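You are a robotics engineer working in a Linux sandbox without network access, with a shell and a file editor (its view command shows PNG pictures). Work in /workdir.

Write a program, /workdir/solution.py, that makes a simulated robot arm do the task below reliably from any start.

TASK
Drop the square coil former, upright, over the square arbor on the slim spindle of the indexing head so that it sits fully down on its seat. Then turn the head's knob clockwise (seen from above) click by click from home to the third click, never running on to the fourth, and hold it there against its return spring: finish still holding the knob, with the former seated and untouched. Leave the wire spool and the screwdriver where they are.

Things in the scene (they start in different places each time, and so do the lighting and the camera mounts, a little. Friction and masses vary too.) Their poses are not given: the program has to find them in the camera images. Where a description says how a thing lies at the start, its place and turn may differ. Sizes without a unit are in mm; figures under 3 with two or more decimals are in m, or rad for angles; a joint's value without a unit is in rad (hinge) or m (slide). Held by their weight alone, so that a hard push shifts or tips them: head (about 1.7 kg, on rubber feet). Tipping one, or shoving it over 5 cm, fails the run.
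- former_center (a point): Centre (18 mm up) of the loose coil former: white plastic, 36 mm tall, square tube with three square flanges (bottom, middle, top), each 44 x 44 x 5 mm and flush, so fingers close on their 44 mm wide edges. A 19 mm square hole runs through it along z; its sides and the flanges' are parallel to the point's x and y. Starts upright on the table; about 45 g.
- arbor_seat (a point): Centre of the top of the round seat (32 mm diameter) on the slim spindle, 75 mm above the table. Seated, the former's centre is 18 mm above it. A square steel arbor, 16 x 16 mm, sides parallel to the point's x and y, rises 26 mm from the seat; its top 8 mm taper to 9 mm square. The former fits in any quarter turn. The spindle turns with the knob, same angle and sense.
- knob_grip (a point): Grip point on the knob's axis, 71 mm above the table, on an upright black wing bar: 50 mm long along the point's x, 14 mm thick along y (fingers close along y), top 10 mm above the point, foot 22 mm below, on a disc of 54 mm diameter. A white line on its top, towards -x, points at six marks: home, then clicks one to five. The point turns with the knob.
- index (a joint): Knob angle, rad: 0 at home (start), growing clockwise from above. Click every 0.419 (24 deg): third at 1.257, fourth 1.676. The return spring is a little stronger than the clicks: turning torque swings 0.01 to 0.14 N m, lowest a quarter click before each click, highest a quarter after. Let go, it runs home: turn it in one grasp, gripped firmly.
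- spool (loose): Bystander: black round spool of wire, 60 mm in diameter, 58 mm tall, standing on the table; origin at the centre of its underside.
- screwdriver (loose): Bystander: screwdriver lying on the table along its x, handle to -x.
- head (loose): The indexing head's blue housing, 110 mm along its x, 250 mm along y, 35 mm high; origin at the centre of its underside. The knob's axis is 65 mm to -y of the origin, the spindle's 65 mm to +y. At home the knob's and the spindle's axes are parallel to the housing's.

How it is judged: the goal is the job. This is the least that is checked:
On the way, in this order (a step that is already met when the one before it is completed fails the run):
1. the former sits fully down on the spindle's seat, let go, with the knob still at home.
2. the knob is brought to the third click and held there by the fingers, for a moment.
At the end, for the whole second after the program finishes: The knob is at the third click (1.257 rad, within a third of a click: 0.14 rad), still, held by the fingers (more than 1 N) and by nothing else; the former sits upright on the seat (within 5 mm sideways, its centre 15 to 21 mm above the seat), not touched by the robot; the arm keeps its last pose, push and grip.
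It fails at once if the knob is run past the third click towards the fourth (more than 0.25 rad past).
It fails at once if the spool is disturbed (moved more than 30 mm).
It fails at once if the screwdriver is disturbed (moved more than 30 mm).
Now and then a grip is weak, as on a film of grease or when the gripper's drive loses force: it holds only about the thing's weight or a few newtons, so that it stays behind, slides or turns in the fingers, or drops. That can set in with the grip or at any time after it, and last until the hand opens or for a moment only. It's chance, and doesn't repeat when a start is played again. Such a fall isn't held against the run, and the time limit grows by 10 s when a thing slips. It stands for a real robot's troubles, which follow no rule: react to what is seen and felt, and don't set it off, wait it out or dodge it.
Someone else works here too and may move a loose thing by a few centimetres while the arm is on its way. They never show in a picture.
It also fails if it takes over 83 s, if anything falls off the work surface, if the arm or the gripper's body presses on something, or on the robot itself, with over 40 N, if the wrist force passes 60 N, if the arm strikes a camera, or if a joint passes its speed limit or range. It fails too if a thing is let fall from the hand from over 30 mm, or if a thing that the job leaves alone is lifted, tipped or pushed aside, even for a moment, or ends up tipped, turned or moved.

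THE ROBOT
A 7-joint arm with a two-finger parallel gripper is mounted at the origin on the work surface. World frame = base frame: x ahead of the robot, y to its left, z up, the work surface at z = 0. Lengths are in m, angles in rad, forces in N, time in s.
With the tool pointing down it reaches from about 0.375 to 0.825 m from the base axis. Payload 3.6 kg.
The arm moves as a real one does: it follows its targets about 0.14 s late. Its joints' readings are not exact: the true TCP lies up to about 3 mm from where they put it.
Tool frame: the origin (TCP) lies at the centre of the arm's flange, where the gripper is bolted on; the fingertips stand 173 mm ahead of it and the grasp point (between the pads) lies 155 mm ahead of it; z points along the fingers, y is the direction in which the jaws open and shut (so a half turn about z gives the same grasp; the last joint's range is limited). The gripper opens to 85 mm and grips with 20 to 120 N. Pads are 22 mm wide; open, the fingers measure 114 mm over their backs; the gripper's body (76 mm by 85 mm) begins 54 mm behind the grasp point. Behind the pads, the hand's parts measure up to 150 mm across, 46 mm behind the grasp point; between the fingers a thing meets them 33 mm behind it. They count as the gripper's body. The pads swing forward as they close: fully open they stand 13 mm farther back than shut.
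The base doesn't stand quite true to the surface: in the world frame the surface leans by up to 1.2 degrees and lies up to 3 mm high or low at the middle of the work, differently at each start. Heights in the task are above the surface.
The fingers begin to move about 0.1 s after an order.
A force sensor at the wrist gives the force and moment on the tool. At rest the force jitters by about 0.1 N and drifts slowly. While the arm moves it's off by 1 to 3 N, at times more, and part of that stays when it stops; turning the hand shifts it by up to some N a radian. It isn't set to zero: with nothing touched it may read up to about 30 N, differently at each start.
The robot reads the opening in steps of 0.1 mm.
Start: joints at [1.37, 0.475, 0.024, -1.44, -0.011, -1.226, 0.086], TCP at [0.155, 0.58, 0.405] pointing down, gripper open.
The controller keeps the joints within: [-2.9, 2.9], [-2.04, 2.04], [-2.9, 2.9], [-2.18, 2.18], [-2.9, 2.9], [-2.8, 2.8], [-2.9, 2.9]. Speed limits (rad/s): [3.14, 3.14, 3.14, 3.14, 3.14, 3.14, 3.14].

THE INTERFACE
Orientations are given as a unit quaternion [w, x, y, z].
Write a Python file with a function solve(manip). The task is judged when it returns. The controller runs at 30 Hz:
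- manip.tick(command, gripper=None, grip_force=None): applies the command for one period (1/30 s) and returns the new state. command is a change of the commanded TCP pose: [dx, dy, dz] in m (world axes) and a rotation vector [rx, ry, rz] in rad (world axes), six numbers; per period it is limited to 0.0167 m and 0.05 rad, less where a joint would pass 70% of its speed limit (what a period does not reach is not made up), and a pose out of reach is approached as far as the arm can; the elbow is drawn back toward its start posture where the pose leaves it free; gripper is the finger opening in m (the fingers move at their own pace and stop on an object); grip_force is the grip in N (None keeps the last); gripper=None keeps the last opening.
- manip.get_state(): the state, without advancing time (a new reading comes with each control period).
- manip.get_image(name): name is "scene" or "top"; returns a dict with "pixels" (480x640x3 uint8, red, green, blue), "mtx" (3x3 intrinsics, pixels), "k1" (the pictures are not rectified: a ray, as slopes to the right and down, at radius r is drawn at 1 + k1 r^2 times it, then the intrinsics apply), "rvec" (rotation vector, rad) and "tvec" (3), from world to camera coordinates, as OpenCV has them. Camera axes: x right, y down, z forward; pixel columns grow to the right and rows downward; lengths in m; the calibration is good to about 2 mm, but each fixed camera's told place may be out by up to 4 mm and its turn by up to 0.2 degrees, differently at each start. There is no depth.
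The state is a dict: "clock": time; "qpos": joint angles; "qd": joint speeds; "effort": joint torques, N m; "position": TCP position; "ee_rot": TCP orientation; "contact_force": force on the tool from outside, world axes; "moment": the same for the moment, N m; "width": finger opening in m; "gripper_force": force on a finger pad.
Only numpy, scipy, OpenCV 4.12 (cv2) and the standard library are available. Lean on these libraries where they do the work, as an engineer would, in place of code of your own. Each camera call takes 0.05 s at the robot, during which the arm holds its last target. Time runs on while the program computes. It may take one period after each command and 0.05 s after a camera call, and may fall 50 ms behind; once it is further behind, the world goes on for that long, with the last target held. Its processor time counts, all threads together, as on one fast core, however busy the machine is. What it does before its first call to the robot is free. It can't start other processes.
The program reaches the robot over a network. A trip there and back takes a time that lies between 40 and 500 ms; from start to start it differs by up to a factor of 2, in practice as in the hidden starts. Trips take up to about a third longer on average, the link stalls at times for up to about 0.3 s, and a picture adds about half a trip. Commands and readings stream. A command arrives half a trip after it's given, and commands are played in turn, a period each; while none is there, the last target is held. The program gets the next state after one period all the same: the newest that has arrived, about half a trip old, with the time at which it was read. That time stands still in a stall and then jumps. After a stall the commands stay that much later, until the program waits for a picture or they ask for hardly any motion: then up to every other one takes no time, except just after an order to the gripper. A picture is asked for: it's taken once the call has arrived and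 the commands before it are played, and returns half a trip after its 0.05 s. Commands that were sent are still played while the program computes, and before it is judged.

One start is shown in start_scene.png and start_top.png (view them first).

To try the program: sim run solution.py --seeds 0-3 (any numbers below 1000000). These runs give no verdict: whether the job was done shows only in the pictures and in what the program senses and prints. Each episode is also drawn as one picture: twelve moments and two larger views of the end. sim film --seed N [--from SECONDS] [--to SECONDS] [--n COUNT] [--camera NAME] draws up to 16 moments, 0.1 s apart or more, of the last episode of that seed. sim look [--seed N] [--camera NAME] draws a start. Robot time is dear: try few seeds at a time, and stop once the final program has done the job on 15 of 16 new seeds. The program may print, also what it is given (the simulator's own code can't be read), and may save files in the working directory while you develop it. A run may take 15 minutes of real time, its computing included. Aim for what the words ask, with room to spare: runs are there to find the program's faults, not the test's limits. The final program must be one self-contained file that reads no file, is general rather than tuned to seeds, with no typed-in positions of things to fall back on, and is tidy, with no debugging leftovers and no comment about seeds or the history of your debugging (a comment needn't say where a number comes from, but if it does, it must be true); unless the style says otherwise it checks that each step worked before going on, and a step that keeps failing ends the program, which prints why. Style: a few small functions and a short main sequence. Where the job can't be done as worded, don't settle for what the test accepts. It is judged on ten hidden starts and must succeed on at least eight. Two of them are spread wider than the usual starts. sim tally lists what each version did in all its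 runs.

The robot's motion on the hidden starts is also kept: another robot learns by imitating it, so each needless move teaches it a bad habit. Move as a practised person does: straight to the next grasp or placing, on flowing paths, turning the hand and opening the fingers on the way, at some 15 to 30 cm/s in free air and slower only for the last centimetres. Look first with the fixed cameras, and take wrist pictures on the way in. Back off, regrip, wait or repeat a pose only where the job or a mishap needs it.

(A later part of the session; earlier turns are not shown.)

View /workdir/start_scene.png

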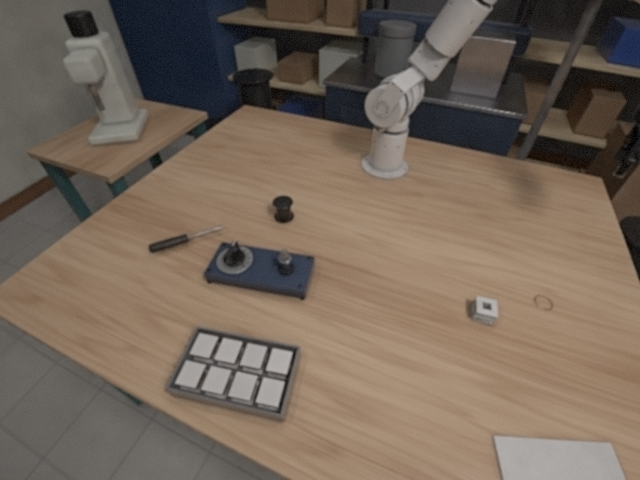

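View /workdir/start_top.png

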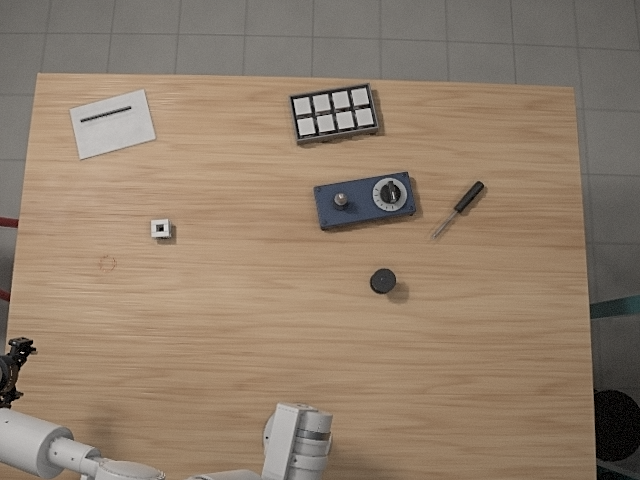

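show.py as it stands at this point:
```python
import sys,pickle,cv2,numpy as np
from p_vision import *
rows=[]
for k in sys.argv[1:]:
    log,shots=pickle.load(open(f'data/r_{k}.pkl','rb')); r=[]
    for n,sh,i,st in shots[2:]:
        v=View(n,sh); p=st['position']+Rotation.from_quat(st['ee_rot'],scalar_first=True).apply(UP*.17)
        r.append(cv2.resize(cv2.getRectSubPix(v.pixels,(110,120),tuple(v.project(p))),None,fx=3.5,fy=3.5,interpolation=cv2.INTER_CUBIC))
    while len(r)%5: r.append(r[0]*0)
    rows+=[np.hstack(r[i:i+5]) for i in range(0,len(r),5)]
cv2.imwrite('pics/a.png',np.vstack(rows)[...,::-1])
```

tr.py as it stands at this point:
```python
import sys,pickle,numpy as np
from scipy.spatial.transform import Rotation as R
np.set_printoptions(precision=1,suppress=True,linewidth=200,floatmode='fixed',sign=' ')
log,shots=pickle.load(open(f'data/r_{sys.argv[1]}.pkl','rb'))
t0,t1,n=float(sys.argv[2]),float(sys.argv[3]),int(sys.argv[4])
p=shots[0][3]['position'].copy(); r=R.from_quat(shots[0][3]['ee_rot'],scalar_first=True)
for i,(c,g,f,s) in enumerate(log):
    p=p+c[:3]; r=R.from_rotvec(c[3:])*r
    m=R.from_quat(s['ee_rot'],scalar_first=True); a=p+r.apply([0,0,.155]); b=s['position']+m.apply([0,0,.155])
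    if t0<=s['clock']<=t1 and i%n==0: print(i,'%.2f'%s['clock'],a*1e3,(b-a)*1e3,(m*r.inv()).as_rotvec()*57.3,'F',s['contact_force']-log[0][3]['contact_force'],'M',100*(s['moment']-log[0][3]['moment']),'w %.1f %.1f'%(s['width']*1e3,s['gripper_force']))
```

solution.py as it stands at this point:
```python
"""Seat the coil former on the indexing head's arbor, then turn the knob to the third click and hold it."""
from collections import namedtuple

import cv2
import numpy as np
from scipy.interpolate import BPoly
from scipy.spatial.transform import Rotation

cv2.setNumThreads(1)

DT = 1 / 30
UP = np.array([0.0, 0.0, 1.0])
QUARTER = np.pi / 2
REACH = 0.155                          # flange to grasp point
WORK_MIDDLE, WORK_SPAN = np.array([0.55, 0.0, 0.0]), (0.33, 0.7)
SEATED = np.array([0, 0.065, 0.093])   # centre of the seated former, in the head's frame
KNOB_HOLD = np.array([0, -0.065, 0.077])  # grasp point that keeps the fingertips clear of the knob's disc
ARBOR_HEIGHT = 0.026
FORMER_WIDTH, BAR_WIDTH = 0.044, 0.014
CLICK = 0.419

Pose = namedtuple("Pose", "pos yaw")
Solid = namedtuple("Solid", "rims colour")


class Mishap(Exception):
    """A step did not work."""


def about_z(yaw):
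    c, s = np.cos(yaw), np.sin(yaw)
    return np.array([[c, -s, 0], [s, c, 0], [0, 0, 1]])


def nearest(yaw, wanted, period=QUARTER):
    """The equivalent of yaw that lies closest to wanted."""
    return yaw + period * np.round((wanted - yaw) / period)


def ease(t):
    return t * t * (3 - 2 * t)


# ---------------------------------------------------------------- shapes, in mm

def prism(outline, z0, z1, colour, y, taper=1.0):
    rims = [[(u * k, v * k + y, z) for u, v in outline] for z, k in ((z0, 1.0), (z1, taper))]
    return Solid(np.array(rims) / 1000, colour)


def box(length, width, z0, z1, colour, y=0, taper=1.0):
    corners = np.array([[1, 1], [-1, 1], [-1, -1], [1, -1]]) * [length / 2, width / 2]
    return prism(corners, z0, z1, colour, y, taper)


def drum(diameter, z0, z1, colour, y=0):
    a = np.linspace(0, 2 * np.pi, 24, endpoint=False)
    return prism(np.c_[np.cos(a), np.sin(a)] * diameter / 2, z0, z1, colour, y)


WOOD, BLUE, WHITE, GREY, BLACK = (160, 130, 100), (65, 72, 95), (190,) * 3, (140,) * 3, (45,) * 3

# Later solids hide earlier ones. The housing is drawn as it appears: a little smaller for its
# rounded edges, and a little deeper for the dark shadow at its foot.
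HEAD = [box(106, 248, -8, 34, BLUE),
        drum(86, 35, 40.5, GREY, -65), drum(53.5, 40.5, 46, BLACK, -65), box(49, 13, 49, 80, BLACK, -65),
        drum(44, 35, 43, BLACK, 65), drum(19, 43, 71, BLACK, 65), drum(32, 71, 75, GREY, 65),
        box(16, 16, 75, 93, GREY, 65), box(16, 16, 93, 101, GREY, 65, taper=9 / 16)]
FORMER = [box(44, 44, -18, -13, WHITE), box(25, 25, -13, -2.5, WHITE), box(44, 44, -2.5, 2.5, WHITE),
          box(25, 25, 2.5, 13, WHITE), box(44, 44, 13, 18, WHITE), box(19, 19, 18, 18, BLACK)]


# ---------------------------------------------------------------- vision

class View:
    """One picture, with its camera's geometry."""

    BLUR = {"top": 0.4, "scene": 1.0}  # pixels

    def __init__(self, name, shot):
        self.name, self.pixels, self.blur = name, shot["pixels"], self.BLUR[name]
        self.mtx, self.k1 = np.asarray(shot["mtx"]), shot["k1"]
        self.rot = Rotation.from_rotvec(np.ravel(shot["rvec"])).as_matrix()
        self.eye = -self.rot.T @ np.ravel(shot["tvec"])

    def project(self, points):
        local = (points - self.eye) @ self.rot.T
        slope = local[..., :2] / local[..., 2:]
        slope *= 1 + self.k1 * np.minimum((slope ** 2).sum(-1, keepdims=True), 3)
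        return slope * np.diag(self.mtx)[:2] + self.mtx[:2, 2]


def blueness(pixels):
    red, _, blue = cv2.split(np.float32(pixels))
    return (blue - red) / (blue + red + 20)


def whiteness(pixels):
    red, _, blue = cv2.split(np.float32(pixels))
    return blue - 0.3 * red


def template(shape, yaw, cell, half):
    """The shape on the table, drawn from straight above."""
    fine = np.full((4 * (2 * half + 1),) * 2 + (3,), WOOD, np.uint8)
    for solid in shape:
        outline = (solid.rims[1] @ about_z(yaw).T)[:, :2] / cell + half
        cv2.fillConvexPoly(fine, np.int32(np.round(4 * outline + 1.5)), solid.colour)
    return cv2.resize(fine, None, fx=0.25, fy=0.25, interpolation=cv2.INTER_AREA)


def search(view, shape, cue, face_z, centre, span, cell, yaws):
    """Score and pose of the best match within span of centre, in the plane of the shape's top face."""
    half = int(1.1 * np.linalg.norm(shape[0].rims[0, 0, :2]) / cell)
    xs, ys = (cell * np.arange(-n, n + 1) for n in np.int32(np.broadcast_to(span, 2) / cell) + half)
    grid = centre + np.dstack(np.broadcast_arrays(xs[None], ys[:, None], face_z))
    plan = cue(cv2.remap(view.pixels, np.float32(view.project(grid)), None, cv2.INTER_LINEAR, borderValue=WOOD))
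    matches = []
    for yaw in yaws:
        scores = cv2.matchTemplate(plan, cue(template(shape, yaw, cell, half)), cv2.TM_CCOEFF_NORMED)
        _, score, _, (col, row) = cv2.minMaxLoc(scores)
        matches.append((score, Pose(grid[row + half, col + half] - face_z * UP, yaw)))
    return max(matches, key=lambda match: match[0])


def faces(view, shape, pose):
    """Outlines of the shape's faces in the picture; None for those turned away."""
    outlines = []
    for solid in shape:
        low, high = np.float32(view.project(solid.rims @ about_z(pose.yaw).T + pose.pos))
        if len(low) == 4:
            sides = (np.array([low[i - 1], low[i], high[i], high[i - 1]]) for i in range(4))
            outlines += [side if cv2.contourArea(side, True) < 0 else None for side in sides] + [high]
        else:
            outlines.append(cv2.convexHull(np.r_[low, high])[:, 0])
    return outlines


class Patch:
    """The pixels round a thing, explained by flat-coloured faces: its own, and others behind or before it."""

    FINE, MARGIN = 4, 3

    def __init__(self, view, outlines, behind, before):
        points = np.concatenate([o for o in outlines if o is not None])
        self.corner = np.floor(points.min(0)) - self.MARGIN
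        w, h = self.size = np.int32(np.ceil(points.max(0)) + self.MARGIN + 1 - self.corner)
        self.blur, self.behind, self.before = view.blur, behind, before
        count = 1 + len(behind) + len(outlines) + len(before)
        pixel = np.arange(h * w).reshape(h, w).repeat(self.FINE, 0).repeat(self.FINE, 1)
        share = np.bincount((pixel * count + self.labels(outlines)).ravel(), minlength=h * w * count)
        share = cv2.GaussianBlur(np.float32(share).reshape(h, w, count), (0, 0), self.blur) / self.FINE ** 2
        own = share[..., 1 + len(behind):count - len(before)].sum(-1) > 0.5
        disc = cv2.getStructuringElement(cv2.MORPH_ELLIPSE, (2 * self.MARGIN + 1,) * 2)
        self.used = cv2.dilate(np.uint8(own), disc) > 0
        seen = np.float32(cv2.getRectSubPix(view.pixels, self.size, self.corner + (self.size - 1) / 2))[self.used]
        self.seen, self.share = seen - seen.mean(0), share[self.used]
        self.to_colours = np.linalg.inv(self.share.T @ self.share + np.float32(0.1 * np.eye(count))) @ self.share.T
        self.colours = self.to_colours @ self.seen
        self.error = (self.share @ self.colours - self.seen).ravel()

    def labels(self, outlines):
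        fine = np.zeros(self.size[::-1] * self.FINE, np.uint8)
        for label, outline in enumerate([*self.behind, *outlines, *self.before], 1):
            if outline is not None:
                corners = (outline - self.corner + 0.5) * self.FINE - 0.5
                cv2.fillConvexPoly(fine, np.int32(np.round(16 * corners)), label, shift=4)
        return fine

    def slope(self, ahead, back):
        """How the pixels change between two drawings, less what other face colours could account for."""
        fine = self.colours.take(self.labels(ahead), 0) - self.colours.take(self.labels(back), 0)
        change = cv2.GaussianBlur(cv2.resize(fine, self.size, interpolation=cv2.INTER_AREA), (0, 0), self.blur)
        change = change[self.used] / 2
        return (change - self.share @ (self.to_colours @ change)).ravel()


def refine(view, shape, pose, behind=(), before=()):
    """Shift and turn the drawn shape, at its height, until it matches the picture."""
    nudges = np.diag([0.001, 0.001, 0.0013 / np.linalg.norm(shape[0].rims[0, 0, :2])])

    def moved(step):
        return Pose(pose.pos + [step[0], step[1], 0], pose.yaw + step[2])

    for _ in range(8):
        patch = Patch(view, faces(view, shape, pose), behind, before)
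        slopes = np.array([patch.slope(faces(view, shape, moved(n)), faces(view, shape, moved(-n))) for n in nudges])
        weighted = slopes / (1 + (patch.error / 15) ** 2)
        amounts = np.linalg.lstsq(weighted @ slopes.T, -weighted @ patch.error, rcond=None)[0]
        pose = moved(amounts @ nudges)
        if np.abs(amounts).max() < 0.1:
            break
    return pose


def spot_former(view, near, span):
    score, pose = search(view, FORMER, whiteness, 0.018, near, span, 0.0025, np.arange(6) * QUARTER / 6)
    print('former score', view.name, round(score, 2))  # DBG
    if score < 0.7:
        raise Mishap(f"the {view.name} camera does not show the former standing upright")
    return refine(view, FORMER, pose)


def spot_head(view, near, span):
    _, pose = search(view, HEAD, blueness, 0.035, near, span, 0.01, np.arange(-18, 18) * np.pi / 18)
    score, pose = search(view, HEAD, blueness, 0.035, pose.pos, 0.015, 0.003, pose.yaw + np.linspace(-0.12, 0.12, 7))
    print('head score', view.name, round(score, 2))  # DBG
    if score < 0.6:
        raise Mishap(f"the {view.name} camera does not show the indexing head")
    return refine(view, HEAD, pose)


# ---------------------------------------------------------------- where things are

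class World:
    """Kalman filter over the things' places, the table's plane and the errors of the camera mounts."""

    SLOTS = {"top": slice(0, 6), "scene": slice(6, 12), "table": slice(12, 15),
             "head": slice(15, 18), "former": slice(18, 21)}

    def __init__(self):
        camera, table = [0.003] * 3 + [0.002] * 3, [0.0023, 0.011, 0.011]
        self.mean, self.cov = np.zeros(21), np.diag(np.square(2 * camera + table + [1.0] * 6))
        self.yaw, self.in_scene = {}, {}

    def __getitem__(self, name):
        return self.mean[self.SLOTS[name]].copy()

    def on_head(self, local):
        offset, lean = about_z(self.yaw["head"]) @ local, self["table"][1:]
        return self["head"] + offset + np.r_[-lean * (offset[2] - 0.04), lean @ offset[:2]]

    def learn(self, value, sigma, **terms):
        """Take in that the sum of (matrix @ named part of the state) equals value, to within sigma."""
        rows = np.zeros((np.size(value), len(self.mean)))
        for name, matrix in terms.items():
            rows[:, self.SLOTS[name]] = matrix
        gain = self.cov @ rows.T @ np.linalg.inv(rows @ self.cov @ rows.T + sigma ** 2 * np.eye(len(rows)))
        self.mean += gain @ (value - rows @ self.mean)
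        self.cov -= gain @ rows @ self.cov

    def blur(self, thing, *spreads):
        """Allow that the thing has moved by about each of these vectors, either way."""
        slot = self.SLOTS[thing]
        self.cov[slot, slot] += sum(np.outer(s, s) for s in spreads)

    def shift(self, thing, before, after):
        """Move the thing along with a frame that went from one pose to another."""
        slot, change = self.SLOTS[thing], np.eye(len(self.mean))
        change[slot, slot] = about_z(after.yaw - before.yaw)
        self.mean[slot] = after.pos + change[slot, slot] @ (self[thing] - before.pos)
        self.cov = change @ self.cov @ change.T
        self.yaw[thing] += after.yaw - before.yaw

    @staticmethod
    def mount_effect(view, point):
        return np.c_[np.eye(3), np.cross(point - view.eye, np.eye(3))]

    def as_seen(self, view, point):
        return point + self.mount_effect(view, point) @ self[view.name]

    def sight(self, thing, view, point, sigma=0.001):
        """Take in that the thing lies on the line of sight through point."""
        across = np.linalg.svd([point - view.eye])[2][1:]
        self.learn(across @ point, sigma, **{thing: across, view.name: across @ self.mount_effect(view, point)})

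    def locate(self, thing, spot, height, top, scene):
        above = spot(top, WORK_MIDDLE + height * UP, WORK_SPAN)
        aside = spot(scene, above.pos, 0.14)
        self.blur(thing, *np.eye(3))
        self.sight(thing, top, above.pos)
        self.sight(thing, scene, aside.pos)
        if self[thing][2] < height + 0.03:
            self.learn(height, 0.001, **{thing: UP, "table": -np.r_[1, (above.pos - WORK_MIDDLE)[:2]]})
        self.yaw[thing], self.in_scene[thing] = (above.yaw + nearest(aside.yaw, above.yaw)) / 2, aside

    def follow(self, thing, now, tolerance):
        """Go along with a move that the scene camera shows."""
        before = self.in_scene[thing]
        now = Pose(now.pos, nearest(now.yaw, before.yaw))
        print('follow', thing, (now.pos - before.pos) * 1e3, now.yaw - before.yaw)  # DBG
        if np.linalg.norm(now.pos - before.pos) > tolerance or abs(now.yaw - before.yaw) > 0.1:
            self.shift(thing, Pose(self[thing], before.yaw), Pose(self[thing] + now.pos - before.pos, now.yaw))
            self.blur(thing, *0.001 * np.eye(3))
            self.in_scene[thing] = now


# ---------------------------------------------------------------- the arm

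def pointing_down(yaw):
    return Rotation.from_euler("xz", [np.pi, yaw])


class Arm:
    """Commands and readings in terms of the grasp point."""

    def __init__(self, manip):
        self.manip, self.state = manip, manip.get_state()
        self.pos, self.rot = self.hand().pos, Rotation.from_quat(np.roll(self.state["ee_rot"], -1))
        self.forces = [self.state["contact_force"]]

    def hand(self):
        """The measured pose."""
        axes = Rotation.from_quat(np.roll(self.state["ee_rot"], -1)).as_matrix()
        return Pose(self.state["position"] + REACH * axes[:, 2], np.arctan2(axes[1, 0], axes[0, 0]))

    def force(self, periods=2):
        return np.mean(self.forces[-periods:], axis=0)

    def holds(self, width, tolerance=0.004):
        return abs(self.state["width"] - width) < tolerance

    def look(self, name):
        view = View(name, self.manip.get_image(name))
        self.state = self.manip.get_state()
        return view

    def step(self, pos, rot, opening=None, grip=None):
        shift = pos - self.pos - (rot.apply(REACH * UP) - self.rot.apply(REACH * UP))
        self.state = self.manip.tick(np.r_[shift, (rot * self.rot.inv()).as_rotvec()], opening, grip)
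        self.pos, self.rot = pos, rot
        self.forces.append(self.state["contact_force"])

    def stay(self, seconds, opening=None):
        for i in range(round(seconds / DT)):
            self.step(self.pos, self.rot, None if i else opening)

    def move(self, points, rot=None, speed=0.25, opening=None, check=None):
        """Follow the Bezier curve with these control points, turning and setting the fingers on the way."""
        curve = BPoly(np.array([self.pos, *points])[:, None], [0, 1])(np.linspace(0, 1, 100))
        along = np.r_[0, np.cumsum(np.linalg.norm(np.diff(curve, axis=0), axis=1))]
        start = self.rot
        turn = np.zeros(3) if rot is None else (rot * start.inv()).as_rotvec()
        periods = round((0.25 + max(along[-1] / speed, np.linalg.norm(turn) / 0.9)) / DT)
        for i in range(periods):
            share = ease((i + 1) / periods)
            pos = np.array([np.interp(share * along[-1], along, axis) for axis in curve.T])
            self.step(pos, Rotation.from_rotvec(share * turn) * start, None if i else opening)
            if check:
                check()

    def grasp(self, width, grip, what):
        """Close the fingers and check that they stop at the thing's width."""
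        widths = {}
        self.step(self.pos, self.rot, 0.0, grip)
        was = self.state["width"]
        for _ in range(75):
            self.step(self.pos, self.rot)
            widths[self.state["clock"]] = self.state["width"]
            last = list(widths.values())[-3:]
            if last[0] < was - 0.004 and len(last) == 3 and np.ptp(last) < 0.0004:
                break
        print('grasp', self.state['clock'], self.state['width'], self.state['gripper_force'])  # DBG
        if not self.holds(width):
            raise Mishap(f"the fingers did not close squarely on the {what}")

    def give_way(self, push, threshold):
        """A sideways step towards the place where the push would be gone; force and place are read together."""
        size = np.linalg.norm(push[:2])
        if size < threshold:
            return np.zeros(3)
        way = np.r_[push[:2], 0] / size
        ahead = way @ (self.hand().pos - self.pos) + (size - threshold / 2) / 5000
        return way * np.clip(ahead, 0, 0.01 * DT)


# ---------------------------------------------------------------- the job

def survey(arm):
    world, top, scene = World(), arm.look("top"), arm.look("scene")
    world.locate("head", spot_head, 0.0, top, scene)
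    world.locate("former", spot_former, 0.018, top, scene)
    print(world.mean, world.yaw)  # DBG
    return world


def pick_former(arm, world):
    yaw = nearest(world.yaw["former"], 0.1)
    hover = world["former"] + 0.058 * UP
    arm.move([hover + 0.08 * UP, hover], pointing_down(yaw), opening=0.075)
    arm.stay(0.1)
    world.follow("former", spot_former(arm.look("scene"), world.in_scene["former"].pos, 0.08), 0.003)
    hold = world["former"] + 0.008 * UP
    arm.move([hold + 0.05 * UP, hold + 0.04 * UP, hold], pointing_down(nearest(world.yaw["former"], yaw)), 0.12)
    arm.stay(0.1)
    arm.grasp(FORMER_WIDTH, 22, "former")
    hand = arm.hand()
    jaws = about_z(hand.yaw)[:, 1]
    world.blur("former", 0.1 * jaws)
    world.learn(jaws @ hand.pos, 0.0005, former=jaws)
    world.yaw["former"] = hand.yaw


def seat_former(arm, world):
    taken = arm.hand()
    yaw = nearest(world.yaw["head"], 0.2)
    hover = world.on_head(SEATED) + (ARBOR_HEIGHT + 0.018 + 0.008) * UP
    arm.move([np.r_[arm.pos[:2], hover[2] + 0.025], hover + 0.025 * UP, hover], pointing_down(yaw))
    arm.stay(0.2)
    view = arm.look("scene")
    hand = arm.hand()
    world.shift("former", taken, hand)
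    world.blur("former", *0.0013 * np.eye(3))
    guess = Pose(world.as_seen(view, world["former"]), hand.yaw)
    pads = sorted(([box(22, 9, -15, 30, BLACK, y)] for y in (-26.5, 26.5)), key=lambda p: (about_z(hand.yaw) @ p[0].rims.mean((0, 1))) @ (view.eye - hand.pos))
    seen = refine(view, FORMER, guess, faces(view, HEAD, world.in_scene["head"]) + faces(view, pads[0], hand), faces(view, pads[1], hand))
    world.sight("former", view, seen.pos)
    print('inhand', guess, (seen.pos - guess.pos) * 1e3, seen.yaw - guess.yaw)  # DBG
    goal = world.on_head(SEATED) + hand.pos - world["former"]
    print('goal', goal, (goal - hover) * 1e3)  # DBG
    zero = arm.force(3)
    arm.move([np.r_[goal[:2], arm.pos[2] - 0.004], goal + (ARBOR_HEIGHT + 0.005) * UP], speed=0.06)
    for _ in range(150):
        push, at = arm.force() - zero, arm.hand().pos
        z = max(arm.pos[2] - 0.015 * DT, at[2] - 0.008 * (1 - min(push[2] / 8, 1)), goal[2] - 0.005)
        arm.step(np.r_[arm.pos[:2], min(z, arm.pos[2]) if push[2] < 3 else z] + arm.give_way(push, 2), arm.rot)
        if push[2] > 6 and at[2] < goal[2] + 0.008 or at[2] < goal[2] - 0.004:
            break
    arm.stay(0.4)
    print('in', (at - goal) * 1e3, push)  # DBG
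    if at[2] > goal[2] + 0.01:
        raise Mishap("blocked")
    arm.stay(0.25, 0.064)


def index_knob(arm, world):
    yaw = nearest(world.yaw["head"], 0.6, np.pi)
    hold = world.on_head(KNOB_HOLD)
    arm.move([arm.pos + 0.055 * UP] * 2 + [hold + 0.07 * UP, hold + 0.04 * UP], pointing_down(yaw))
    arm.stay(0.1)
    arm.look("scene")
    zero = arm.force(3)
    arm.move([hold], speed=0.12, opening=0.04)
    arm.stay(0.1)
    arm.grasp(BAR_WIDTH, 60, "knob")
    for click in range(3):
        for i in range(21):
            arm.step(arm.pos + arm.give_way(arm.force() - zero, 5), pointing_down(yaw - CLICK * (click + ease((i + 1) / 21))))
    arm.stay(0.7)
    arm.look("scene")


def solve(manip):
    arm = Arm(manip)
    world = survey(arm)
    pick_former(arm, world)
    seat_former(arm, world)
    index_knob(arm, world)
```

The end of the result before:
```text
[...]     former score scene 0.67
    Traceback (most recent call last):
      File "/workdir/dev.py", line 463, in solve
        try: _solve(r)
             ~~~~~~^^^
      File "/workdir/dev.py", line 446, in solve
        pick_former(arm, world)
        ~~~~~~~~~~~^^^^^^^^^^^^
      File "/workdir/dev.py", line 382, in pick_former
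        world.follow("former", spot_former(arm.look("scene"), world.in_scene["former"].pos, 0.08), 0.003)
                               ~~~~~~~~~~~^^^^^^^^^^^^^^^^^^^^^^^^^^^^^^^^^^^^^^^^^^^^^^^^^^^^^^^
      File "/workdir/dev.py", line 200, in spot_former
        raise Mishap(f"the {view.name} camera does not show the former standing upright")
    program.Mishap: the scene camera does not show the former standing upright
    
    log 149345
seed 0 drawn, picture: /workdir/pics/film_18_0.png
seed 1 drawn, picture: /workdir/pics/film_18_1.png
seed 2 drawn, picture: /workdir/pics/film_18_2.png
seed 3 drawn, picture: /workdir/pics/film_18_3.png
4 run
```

```bash
cd /workdir; cat > show.py <<'E'
import sys,pickle,cv2,numpy as np
from solution import *
r=[]
for k in sys.argv[1:]:
    log,shots=pickle.load(open(f'data/r_{k}.pkl','rb'))
    for n,sh,i,st in shots[2:]:
        v=View(n,sh); p=st['position']+Rotation.from_quat(st['ee_rot'],scalar_first=True).apply(UP*.19)
        r.append(cv2.resize(cv2.getRectSubPix(v.pixels,(140,110),tuple(v.project(p))),None,fx=3.5,fy=3.5,interpolation=cv2.INTER_CUBIC))
while len(r)%4: r.append(r[0]*0)
cv2.imwrite('pics/a.png',np.vstack([np.hstack(r[i:i+4]) for i in range(0,len(r),4)])[...,::-1])
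E
python3 show.py 199222 22971 95180 149345; python3 tr.py 95180 2.35 2.45 1;  python3 tr.py 149345 2.05 2.15 1
```

View /workdir/pics/a.png

```text
45 2.37 [ 464.6  409.2  129.3] [-74.8  38.7  45.7] [-0.1 -0.2  5.6] F [-1.1  0.1  0.4] M [ 4.5 -2.7 -0.2] w 75.1 0.0
46 2.40 [ 469.9  406.3  124.7] [-71.7  36.8  46.3] [-0.1 -0.2  5.4] F [-1.6  0.1  0.5] M [ 6.4 -4.5 -0.1] w 75.1 0.0
47 2.43 [ 474.7  403.6  120.0] [-68.3  34.9  47.0] [-0.1 -0.2  5.2] F [-1.1 -0.2  0.5] M [ 7.2 -4.7 -0.0] w 75.1 0.0
35 2.06 [ 360.3  398.8  167.1] [-82.1  73.4  41.5] [ 0.1 -0.3 23.0] F [-1.4 -0.2  0.7] M [-0.6  1.6  2.1] w 75.1 0.0
36 2.08 [ 367.6  392.5  163.0] [-83.4  74.7  43.7] [ 0.1 -0.3 23.4] F [-0.8  0.1  1.2] M [-0.1  0.5  2.6] w 75.1 0.0
37 2.12 [ 374.7  386.2  159.0] [-82.5  74.1  45.0] [ 0.2 -0.3 23.3] F [-0.9 -0.7  1.1] M [ 0.1  0.3  0.8] w 75.1 0.0
38 2.14 [ 381.6  380.2  154.8] [-83.5  74.9  46.9] [ 0.2 -0.3 23.7] F [-0.7 -0.8  0.7] M [-0.4  0.7  2.1] w 75.1 0.0
```

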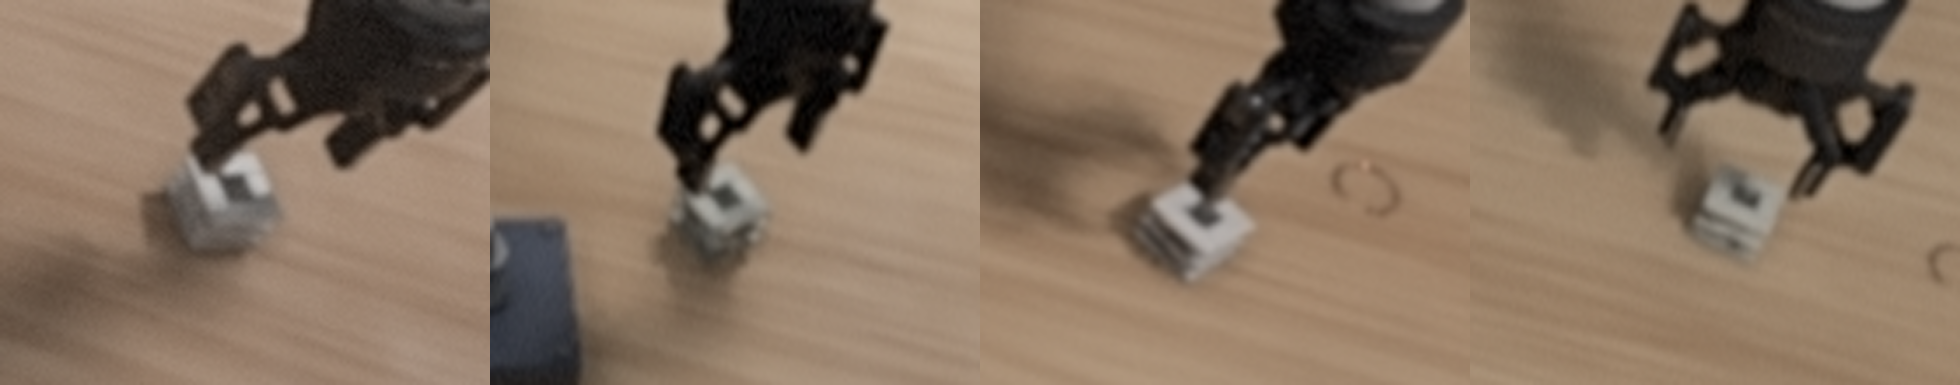

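```bash
cd /workdir; python3 - <<'E'
s=open('solution.py').read()
s=s.replace('''    yaw = nearest(world.yaw["former"], 0.1)
    hover = world["former"] + 0.058 * UP
    arm.move([hover + 0.08 * UP, hover]''','''    yaw = nearest(world.yaw["former"], np.arctan2(*(world.eye - world["former"])[1::-1]) / 2)
    hover = world["former"] + 0.09 * UP
    arm.move([hover + 0.06 * UP, hover]''').replace("    world.locate(\"head\"","    world.eye = scene.eye\n    world.locate(\"head\"").replace("score < 0.7","score < 0.4")
open('solution.py','w').write(s)
E
cat solution.py p_wrap.py > dev.py; sim run dev.py --seeds 0-3 | grep -v "score top\|head score"; python3 show.py 199222 22971 95180 149345
```

View /workdir/pics/a.png

```text
seed 0: ran (20.62 s, 0.26 s of it while the program computed)
  peaks (forces smoothed over 0.04 s; joint_speed as a share of its limit): {'wrist_N': 26.94, 'joint_speed': 0.21}
  printed:
    former score scene 0.91
    [ 0.0021  0.0006 -0.0001  0.0004 -0.0014 -0.0004 -0.0021 -0.0006  0.003  -0.      0.0012  0.0004  0.0017  0.0002  0.0124  0.5701 -0.1443  0.      0.5424  0.4297  0.0253] {'head': -0.34242305406326845, 'former': 0.41772989988215925}
    former score scene 0.88
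    follow former [ 1.1081 -0.0156  0.    ] 0.039006947432336514
    grasp 4.85 0.043605 23.81675266315142
    inhand Pose(pos=array([ 0.5899, -0.0824,  0.1423]), yaw=-0.3409160921171651) [-1.5611  1.5455  0.    ] -0.06806725370874472
    goal [ 0.5943 -0.086   0.1022] [  2.3438  -2.2309 -43.5801]
    in [0.3847 0.1887 1.7201] [-7.0016  2.8266  6.6152]
    grasp 16.0833 0.01269 62.43205904960632
    log 199222
seed 1: ran (19.39 s, 0.26 s of it while the program computed)
  peaks (forces smoothed over 0.04 s; joint_speed as a share of its limit): {'wrist_N': 25.58, 'joint_speed': 0.42}
  printed:
    former score scene 0.89
    [-0.0017  0.0021 -0.0001  0.0015  0.0013  0.0002  0.0017 -0.0021 -0.0013 -0.0005 -0.0007  0.0006 -0.0008 -0.0026  0.0012  0.6369  0.0102 -0.0013  0.5     0.2066  0.0176] {'head': 0.3143965861349245, 'former': 0.7668492162071685}
    former score scene 0.87
    follow former [ 0.0096 -0.2852  0.    ] 0.013354183846364776
    grasp 5.2583 0.043605 22.621078938245773
    inhand Pose(pos=array([0.6191, 0.0672, 0.1373]), yaw=0.3124171428273529) [1.9195 3.1297 0.    ] -0.041122039418074574
    goal [0.62   0.0705 0.1021] [  3.0079  -1.4215 -41.7273]
    in [ 4.7527 -1.5891 -0.0599] [-4.9682 -0.5044  6.21  ]
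    grasp 14.925 0.01242 61.64417624473572
    log 22971
seed 2: ran (16.07 s, 0.27 s of it while the program computed)
  peaks (forces smoothed over 0.04 s; joint_speed as a share of its limit): {'wrist_N': 32.8, 'joint_speed': 0.27}; upsets: ['former was moved 19 mm at 2.8 s']
  printed:
    former score scene 0.85
    [ 0.0019 -0.0006  0.0017 -0.0002 -0.0016 -0.0006 -0.0019  0.0006 -0.0018  0.0006  0.0002  0.0003 -0.0001 -0.0019  0.0138  0.5746 -0.1873 -0.0029  0.4936  0.3931  0.0237] {'head': -0.28501497715845636, 'former': 0.8591073149925033}
    former score scene 0.81
    follow former [ 17.2112 -10.1494   0.    ] -0.04480408313195883
    grasp 5.5333 0.04374 22.492381818274225
    inhand Pose(pos=array([ 0.5942, -0.1226,  0.1353]), yaw=-0.278030641844507) [-9.0183  4.2144  0.    ] -0.11481558324137281
    goal [ 0.5961 -0.1284  0.0958] [  3.1716  -2.686  -47.1458]
    in [-0.3096 -1.0236 20.7506] [-0.9557  1.6492 18.5289]
    Traceback (most recent call last):
      File "/workdir/dev.py", line 464, in solve
        try: _solve(r)
             ~~~~~~^^^
      File "/workdir/dev.py", line 448, in solve
        seat_former(arm, world)
        ~~~~~~~~~~~^^^^^^^^^^^^
      File "/workdir/dev.py", line 423, in seat_former
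        raise Mishap("blocked")
    program.Mishap: blocked
    
    log 95180
seed 3: ran (19.66 s, 0.24 s of it while the program computed)
  peaks (forces smoothed over 0.04 s; joint_speed as a share of its limit): {'wrist_N': 29.28, 'joint_speed': 0.26}; upsets: ['former was moved 25 mm at 2.1 s']
  printed:
    former score scene 0.81
    [-0.0001 -0.001   0.0005 -0.0007 -0.     -0.0003  0.0001  0.001  -0.0016  0.0004 -0.0004 -0.0001 -0.0007  0.0001  0.0013  0.5583 -0.133  -0.001   0.4481  0.3219  0.0177] {'head': 0.05906057271192991, 'former': 1.3556680750726486}
    former score scene 0.8
    follow former [-13.5024  20.8708   0.    ] -0.004561660062623485
    grasp 5.025 0.043605 24.05826729722321
    inhand Pose(pos=array([ 0.5546, -0.0666,  0.1357]), yaw=0.06113774031196559) [-0.1792  0.8376  0.    ] 0.0038660102804191354
    goal [ 0.5545 -0.069   0.1006] [  0.0418  -0.7391 -43.5099]
    in [-2.1864  0.5238  0.7131] [-1.6597  1.3998  9.314 ]
    grasp 15.075 0.012555 61.89597845077515
    log 149345
seed 0 drawn, picture: /workdir/pics/film_22_0.png
seed 1 drawn, picture: /workdir/pics/film_22_1.png
seed 2 drawn, picture: /workdir/pics/film_22_2.png
seed 3 drawn, picture: /workdir/pics/film_22_3.png
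4 run
```

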